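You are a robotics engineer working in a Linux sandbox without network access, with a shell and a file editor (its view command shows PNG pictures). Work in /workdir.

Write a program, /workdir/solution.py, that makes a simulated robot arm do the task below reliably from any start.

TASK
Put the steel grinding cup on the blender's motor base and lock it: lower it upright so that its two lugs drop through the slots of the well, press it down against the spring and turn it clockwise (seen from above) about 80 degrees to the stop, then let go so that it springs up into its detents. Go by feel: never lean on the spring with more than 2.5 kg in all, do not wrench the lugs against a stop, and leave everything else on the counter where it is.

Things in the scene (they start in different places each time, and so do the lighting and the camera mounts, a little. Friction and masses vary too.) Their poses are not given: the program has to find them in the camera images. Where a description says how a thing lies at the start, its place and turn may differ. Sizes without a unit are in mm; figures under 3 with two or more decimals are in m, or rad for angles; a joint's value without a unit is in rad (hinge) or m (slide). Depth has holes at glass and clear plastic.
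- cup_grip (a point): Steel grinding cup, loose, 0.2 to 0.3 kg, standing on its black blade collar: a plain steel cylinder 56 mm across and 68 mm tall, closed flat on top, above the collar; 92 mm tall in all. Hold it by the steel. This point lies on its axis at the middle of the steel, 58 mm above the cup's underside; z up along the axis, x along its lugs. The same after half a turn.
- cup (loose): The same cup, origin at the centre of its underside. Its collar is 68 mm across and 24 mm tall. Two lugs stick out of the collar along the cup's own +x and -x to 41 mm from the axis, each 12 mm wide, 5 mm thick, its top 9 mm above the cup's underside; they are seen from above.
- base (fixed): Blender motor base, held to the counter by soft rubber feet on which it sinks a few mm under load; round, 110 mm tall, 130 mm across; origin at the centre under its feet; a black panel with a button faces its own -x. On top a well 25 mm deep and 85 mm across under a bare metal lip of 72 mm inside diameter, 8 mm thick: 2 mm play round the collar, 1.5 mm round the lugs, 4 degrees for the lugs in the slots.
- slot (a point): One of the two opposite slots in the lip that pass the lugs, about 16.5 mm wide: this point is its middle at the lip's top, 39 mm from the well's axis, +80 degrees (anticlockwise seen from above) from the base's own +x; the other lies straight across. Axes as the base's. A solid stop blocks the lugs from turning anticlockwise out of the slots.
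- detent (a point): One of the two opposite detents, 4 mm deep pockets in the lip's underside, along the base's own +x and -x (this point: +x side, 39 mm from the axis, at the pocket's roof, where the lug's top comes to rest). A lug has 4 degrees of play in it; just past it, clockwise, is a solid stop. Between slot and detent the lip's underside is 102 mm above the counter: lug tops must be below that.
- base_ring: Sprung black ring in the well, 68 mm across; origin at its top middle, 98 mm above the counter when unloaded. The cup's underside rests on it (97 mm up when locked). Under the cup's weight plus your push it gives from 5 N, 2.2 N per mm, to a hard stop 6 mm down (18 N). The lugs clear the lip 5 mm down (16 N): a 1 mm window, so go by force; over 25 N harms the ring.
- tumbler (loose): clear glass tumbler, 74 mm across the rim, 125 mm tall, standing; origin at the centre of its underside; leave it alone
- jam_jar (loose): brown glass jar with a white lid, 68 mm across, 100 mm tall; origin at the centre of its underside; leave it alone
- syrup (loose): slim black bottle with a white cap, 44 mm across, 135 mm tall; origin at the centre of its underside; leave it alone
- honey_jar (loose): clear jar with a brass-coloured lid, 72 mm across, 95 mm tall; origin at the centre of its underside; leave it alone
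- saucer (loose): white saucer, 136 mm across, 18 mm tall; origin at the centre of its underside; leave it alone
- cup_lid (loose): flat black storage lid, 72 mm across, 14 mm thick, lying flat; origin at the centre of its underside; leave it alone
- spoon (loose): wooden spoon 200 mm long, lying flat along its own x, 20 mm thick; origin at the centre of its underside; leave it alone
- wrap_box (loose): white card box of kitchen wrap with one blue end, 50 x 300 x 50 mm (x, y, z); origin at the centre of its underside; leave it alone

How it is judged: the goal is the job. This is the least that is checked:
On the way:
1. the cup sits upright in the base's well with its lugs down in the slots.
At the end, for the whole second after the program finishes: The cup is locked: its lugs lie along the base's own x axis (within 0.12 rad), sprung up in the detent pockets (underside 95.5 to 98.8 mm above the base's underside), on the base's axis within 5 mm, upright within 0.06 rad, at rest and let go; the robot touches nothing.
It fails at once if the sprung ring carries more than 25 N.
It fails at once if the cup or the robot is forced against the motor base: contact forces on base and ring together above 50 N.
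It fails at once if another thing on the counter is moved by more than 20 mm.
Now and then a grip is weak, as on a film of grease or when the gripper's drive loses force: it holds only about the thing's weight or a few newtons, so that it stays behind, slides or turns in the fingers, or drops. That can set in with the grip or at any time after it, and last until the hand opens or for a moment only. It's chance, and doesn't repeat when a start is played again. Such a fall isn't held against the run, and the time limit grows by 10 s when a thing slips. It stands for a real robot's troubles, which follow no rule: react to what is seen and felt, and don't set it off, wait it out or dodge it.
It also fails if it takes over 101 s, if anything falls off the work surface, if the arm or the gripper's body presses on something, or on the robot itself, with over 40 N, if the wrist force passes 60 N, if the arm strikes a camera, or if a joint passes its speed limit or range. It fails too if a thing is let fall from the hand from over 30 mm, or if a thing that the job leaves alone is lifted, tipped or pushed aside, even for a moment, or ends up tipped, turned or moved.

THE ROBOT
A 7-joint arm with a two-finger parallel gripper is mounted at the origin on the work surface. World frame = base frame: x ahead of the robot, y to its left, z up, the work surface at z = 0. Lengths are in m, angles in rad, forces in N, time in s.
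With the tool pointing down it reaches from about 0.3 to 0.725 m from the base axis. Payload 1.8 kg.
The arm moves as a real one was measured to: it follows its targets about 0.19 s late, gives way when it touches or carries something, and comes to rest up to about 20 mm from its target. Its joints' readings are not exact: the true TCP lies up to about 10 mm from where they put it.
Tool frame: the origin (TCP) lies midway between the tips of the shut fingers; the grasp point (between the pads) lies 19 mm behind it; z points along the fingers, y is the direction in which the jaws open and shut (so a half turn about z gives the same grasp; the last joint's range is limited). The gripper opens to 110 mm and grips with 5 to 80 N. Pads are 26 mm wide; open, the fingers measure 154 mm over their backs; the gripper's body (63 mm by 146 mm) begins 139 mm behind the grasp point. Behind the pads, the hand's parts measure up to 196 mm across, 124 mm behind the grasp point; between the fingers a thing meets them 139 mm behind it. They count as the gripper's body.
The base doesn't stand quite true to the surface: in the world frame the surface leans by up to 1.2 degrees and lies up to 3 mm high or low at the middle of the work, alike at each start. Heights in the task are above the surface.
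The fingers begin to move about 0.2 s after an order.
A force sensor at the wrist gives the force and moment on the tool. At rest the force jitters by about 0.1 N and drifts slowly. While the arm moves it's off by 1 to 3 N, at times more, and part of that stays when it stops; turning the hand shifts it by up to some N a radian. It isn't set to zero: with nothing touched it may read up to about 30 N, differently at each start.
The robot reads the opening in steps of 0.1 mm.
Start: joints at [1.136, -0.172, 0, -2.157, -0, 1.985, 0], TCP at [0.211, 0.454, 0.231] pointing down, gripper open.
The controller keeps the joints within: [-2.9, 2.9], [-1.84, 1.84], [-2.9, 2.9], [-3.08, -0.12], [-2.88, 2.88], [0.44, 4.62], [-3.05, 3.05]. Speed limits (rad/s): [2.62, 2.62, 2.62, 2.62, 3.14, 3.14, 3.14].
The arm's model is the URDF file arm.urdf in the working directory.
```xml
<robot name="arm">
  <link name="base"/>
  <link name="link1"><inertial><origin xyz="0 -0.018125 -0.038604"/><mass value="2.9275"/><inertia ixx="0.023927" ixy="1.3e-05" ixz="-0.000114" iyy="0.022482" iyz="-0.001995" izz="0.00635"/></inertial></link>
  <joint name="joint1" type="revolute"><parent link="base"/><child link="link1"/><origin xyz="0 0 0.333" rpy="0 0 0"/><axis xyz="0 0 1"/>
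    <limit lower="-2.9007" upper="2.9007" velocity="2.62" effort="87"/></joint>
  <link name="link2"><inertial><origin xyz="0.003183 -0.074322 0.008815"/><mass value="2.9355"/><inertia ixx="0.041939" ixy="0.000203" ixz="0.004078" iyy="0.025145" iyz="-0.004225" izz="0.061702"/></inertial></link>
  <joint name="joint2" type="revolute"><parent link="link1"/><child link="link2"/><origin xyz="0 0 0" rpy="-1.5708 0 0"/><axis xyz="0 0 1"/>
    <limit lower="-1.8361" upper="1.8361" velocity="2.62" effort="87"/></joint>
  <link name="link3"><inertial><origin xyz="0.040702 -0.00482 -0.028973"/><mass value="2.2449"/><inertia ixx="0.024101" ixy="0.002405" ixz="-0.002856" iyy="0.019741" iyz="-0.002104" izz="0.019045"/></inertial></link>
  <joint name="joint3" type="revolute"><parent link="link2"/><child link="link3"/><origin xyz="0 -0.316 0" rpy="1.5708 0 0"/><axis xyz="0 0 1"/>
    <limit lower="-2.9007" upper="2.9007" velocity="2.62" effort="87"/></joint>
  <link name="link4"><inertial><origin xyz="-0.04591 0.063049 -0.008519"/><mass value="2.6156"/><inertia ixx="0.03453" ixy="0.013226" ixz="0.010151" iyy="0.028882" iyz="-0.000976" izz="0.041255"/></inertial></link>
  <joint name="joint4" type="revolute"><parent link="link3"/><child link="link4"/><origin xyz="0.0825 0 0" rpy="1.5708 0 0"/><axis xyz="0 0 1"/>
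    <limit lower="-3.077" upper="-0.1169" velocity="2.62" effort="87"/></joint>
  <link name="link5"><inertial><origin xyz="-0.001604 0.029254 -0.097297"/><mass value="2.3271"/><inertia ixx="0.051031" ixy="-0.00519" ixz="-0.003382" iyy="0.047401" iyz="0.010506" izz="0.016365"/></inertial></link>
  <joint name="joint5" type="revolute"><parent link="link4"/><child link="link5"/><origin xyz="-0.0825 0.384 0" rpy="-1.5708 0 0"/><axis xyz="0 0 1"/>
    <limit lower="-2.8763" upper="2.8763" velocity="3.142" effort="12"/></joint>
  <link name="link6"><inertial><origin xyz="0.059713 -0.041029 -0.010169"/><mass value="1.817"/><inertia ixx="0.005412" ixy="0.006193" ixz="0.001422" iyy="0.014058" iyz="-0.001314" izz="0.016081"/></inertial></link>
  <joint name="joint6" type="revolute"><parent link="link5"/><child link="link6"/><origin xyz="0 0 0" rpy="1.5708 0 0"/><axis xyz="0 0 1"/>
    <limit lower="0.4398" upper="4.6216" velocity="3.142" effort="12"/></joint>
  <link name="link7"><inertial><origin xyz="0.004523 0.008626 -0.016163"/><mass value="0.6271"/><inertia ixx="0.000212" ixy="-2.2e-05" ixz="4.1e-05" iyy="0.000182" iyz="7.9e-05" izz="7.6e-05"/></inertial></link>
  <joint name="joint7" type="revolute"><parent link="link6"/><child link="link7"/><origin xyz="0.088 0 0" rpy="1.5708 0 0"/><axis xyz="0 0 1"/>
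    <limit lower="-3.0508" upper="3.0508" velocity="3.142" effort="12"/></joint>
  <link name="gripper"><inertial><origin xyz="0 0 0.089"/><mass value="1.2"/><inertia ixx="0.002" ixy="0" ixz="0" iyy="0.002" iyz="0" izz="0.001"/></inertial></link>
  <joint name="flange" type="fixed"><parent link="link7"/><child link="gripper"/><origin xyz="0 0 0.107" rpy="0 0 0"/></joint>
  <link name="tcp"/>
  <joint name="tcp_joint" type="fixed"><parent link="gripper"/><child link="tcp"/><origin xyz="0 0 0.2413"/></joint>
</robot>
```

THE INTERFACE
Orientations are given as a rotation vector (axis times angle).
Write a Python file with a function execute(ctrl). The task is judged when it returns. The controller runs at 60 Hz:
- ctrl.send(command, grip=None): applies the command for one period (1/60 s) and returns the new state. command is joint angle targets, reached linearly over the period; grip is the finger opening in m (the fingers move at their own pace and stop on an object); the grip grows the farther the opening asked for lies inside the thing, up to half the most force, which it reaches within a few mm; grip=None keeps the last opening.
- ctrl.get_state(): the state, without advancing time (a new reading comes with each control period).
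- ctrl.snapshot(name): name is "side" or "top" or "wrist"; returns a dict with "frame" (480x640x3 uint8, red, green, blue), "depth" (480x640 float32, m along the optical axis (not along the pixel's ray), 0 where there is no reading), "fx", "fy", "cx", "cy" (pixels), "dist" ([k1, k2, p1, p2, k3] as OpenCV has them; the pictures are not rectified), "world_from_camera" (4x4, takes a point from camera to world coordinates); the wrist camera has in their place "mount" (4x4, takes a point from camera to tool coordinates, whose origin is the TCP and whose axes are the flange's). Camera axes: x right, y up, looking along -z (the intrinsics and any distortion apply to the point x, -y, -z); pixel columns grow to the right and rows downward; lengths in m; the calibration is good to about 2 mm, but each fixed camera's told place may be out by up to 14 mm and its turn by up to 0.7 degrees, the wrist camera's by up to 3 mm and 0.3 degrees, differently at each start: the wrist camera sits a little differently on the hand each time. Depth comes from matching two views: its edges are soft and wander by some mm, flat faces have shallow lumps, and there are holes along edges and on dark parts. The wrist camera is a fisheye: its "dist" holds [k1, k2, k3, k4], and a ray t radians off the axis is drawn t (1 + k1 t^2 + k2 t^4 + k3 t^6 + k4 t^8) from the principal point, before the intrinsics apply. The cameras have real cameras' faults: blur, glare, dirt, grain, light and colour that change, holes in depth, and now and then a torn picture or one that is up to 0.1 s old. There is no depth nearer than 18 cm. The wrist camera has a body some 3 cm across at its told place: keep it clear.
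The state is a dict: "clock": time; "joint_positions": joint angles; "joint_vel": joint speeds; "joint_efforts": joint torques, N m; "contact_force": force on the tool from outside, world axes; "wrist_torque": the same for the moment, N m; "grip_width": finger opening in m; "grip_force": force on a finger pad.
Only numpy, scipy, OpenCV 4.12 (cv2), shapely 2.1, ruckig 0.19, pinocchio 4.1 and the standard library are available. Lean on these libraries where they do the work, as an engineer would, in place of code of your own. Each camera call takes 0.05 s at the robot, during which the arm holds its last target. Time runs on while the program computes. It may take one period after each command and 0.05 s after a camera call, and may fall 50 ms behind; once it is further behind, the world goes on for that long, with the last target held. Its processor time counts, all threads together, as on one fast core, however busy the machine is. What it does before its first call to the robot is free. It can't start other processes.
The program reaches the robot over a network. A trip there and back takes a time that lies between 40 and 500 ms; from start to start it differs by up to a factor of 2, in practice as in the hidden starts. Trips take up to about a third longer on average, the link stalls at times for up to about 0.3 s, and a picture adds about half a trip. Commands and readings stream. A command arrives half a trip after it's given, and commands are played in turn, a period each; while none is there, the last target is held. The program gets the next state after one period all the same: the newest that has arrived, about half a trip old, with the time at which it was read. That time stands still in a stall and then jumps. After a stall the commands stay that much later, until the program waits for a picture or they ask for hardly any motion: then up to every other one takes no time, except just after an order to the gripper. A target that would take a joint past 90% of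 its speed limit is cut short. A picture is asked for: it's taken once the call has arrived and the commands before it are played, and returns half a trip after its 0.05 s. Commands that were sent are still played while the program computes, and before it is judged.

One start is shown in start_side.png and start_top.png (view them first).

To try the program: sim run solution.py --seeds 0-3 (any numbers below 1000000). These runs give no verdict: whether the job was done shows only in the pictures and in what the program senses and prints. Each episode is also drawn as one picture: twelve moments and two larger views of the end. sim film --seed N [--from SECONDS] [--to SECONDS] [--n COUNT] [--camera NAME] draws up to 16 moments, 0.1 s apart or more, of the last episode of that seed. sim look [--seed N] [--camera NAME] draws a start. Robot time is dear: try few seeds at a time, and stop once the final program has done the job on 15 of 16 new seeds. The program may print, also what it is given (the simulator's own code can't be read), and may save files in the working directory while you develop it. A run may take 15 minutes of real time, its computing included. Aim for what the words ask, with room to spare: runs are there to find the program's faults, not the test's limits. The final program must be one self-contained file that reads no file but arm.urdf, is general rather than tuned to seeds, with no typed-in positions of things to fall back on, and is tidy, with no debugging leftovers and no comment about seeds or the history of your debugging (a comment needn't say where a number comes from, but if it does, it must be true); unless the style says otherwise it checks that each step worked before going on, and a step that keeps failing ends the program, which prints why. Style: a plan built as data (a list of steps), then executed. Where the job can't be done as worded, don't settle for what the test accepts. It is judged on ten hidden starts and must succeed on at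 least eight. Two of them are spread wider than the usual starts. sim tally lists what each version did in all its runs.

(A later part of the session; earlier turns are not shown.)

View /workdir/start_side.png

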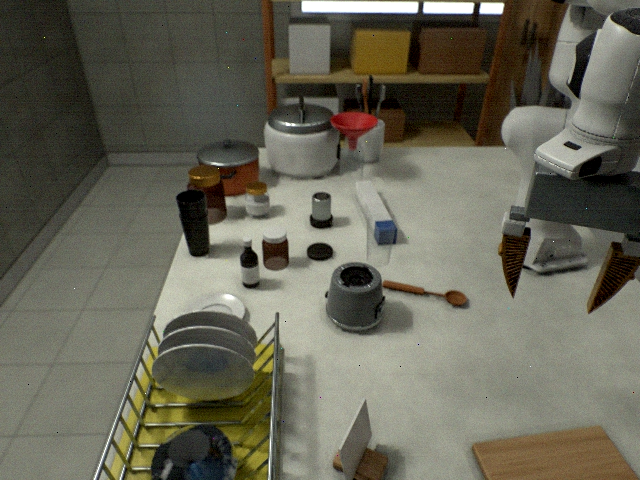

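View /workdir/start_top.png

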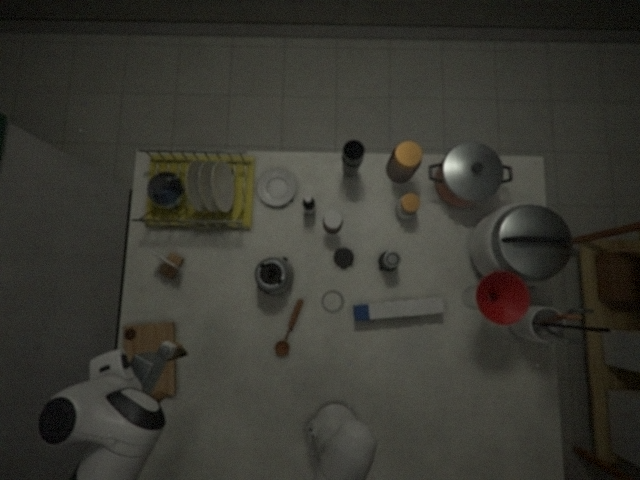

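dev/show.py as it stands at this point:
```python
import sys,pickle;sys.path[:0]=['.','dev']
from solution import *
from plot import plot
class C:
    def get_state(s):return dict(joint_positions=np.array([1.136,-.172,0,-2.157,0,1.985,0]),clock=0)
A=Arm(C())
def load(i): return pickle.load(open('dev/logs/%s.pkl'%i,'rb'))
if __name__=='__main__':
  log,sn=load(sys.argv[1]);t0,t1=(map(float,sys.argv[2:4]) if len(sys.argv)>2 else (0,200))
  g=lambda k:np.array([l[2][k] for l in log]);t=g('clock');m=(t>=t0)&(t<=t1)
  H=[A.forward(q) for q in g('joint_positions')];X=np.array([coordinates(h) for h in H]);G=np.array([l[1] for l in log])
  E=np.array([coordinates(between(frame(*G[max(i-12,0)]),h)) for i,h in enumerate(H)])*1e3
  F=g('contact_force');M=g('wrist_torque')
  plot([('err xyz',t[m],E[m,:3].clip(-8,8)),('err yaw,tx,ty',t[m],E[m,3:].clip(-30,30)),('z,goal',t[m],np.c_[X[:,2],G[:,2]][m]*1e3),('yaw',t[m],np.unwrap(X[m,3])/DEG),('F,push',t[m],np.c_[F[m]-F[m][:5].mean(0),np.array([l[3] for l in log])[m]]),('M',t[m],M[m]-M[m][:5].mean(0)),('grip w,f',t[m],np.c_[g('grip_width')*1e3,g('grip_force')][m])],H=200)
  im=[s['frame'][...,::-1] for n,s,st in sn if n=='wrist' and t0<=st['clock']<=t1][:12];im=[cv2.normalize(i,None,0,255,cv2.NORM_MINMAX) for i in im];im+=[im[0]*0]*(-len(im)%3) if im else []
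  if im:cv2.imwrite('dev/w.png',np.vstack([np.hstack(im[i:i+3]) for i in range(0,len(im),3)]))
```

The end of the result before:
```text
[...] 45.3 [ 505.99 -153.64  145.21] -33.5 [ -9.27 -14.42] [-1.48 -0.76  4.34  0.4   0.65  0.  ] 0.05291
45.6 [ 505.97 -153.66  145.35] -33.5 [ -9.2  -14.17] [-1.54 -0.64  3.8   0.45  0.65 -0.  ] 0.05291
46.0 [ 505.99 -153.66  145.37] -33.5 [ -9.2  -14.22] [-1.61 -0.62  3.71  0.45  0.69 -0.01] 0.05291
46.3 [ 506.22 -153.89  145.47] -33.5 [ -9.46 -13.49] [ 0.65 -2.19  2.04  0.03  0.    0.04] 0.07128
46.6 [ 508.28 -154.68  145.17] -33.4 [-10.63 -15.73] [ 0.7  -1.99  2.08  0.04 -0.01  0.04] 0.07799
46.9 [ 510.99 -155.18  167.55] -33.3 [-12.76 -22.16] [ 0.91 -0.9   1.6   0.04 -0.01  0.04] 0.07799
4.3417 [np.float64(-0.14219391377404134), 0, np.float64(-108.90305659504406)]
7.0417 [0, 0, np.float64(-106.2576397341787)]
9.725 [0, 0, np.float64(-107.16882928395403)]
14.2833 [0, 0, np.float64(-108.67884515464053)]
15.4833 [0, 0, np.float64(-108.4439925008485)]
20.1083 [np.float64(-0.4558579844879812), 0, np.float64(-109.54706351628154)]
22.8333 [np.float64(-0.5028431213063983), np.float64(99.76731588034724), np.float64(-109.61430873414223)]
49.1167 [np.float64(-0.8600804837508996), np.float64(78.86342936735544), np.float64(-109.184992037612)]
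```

```bash
cd /workdir && cat > dev/t3.py <<'E'
import sys;sys.path[:0]=['.','dev']
from show import *
np.set_printoptions(precision=2,suppress=True,linewidth=150)
log,sn=load(sys.argv[1]);ims=[]
def draw(v,T,edges,c):
    p=v.project(apply(T,np.array([[.015,0,.02]])))[0].astype(int);o=p-[75,70]
    im=cv2.resize(cv2.normalize(v.colour[o[1]:o[1]+150,o[0]:o[0]+150,::-1],None,0,255,cv2.NORM_MINMAX),None,fx=6,fy=6,interpolation=cv2.INTER_CUBIC)
    for TT,e in edges:
        for x in (v.project(apply(TT,e[:,:3]))-o+.5)*6-.5: cv2.circle(im,tuple(x.round().astype(int)),1,c,-1)
    return im
for k in (3,4):
    n,s,st=sn[k];h=A.forward(st['joint_positions']);v=View(s,h@A.FLIP@np.array(s['mount']));_,P,ok=v.cloud(4)
    C=fit_counter(P[ok]);g=on_counter(C,h[:3,3]);g=g@frame(yaw=yaw_of(between(g,h)));c=find_cup_top(v,g);print(coordinates(between(g,c))*1e3,coordinates(between(h,c))*1e3)
    for z,rs in((.024,np.arange(.024,.034,.0005)),):
        pr=v.sample(apply(c,polar(np.arange(-40,41,2)[None]*DEG,rs[:,None],0,z)));print(' '.join('%.1f:%.0f'%(r*1e3,x) for r,x in zip(rs,pr.mean(1))))
    rs=np.arange(.038,.045,.0005);pr=v.sample(apply(c,polar(np.arange(-4,5,1)[None]*DEG,rs[:,None],0,.004)));print(' '.join('%.1f:%.0f'%(r*1e3,x) for r,x in zip(rs,pr.mean(1))))
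    ims.append(draw(v,c,[(c,MARK_EDGE),(c,COLLAR_EDGE),(c,LUG_EDGE),(c,circle_edge(.034,0,1)),(c,circle_edge(.041,.004,1))],(0,0,255)))
cv2.imwrite('dev/w.png',np.hstack(ims))
E
python3 dev/t3.py 95612;  python3 dev/show.py 95612 26 33; python3 dev/t3.py 95612 >/dev/null
```

View /workdir/dev/w.png

View /workdir/dev/v.png

```text
[-3.01  2.04 -1.25 -0.   -0.    0.  ] [  -3.28    2.24 -153.91    0.      1.26    1.72]
24.0:98 24.5:95 25.0:93 25.5:92 26.0:92 26.5:90 27.0:80 27.5:63 28.0:52 28.5:51 29.0:53 29.5:55 30.0:56 30.5:56 31.0:56 31.5:57 32.0:56 32.5:51 33.0:49 33.5:64 34.0:83
38.0:64 38.5:64 39.0:64 39.5:59 40.0:54 40.5:80 41.0:117 41.5:137 42.0:143 42.5:139 43.0:144 43.5:162 44.0:171 44.5:170
[-0.92 -1.61 -0.46  0.   -0.    0.  ] [ -0.91  -1.5  -48.12  -0.     2.31  -0.17]
24.0:98 24.5:94 25.0:90 25.5:87 26.0:84 26.5:82 27.0:67 27.5:46 28.0:47 28.5:51 29.0:53 29.5:55 30.0:56 30.5:57 31.0:57 31.5:58 32.0:59 32.5:55 33.0:53 33.5:71 34.0:92
38.0:68 38.5:67 39.0:67 39.5:68 40.0:57 40.5:95 41.0:126 41.5:123 42.0:120 42.5:133 43.0:152 43.5:166 44.0:174 44.5:174
```

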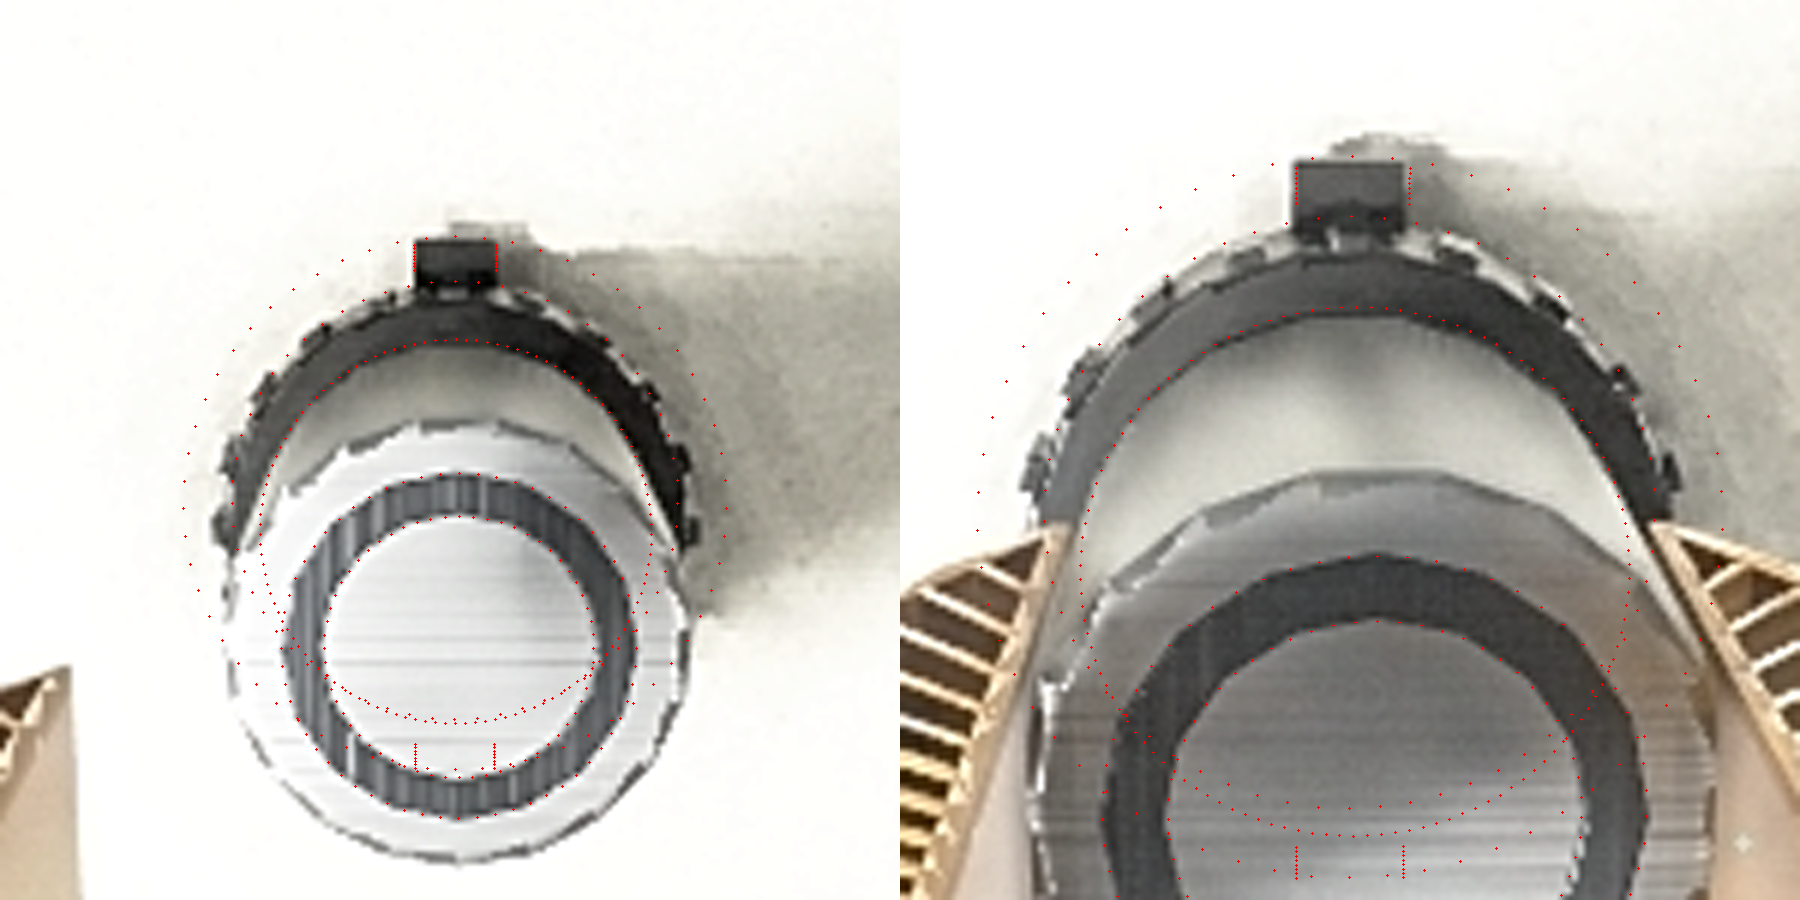

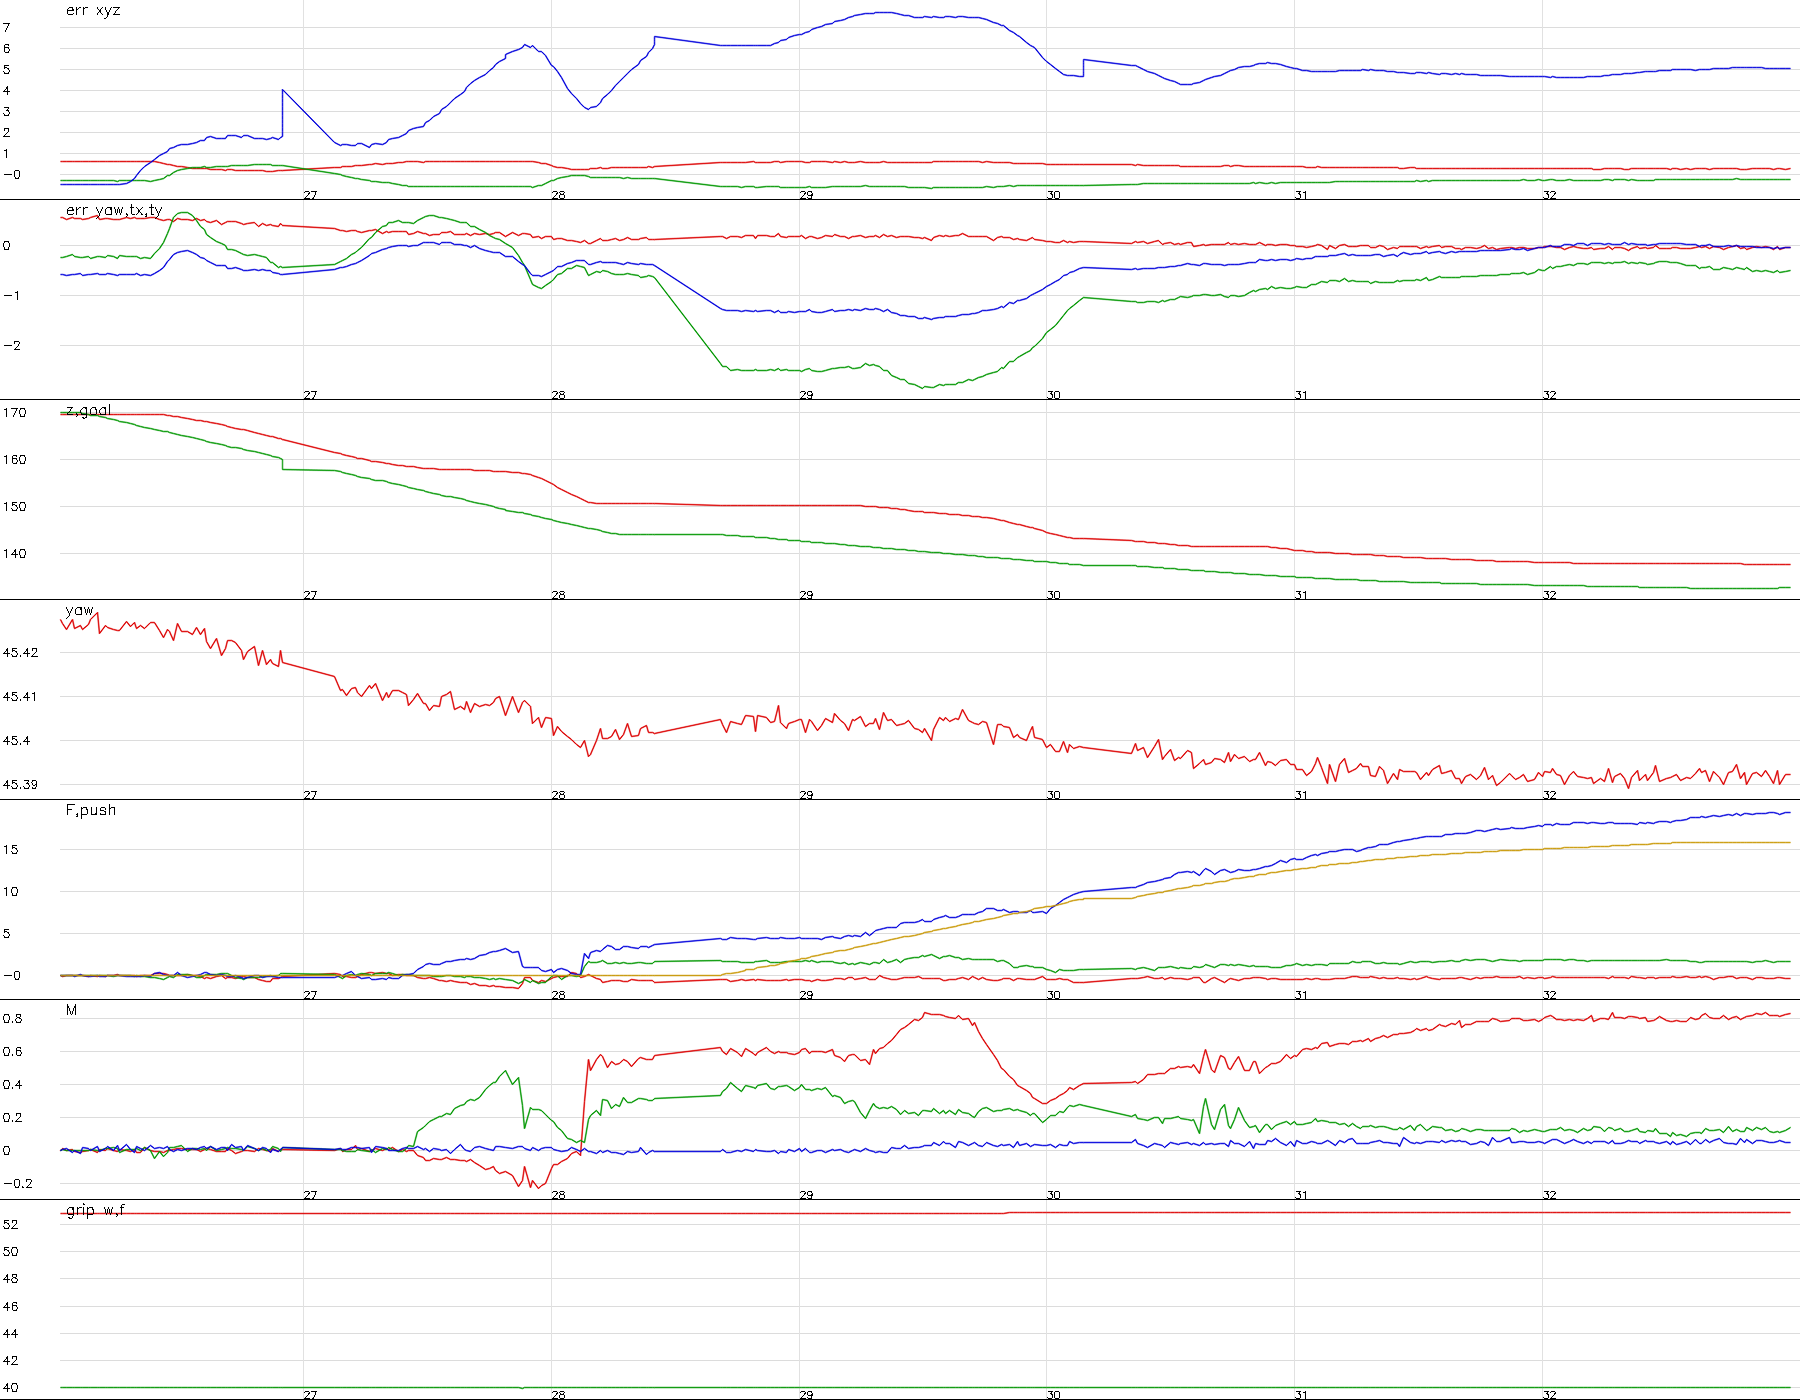

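```bash
cd /workdir && cat > dev/id4.py <<'E'
import sys;sys.path[:0]=['.','dev']
from show import *
from scipy.signal import savgol_filter as sg
np.set_printoptions(precision=3,suppress=True,linewidth=150)
R=[]
for i in sys.argv[1:]:
  log,sn=load(i);g=lambda k:np.array([l[2][k] for l in log]);t=g('clock');q,v=g('joint_positions'),g('joint_vel');qd=np.array([l[0] for l in log]);a=sg(v,9,2,deriv=1,delta=1/60,axis=0);tau=g('joint_efforts');gf=g('grip_force')
  Js=[A.jacobian(x,A.flange).copy() for x in q];G=np.array([pin.computeGeneralizedGravity(A.model,A.data,x).copy() for x in q])
  K=np.array([np.diag(A.JOINT_SPRING)+J.T*A.HAND_SPRING@J for J in Js]);Dm=np.array([np.diag(A.JOINT_DAMPER)+J.T*A.HAND_DAMPER@J for J in Js])
  T=np.array([np.einsum('nij,nj->ni',K,np.roll(qd,l,0)-q)-np.einsum('nij,nj->ni',Dm,v) for l in range(8,35)])
  from scipy.ndimage import uniform_filter1d as uf
  res=T-(tau-G);res-=np.median(res[6],0);cost=uf((res**2).sum(2),40,axis=1);lag=cost.argmin(0);print('lag',(lag[np.abs(v).max(1)>.2]+8)[::25])
  Tc=T[lag,np.arange(len(q))];r=Tc+G-np.array([pin.rnea(A.model,A.data,*x).copy() for x in zip(q,v,a)])
  Jz=np.array([J[2] for J in Js]);ok=(gf<1)&(cost.min(0)<.3)
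  R.append((v[ok],a[ok],r[ok],Jz[ok]))
v,a,r,Jz=[np.vstack(x) for x in zip(*R)]
for j in range(7):
    m=abs(v[:,j])>.004;print(j+1,m.sum(),(v[m,j]>0).sum(),end=' ')
    if m.sum()<10:print();continue
    B=np.c_[np.sign(v[m,j]),v[m,j],a[m,j],np.ones(m.sum())];y=r[m,j]-2.7*Jz[m,j];x=np.linalg.lstsq(B,y,rcond=None)[0];print(x,np.std(B@x-y).round(3))
E
python3 dev/id4.py 95612; python3 - <<'E'
import sys;sys.path[:0]=['/workdir','/workdir/dev']
import os;os.chdir('/workdir')
from show import *
log,sn=load(95612);g=lambda k:np.array([l[2][k] for l in log]);t=g('clock');q=g('joint_positions');w=q[0];W=[]
for l in log: w=A.inverse(frame(*l[1]),w);W.append(w)
m=t<27;e=(q-np.roll(W,14,0))[m].clip(-.008,.008)*1e3;tr=np.array([l[4] for l in log])[m]
plot([('e135',t[m],e[:,[0,2,4]]),('trim135',t[m],tr[:,[0,2,4]]),('e246',t[m],e[:,[1,3,5]]),('trim',t[m],tr[:,[1,3,5]]),('e7',t[m],e[:,6])],H=240)
E
```

View /workdir/dev/v.png

```text
lag [ 9 14 14 14 14 14 14 14 14 14 14 14 14 15 17 17 17 18 14 23 23 23 23 23 14 14]
1 305 114 [ 0.946 -0.13  -0.016 -0.515] 0.077
2 319 161 [ 1.076  0.149 -0.044 -0.293] 0.161
3 110 90 [ 0.694  8.001 -1.223  0.199] 0.138
4 298 151 [ 0.937 -0.037  0.022 -0.09 ] 0.129
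5 15 15 [ 0.356 -6.653 -0.041  0.356] 0.02
6 282 128 [ 0.668  0.466  0.022 -0.299] 0.147
7 130 88 [ 0.536 -0.107  0.01  -0.005] 0.038
```

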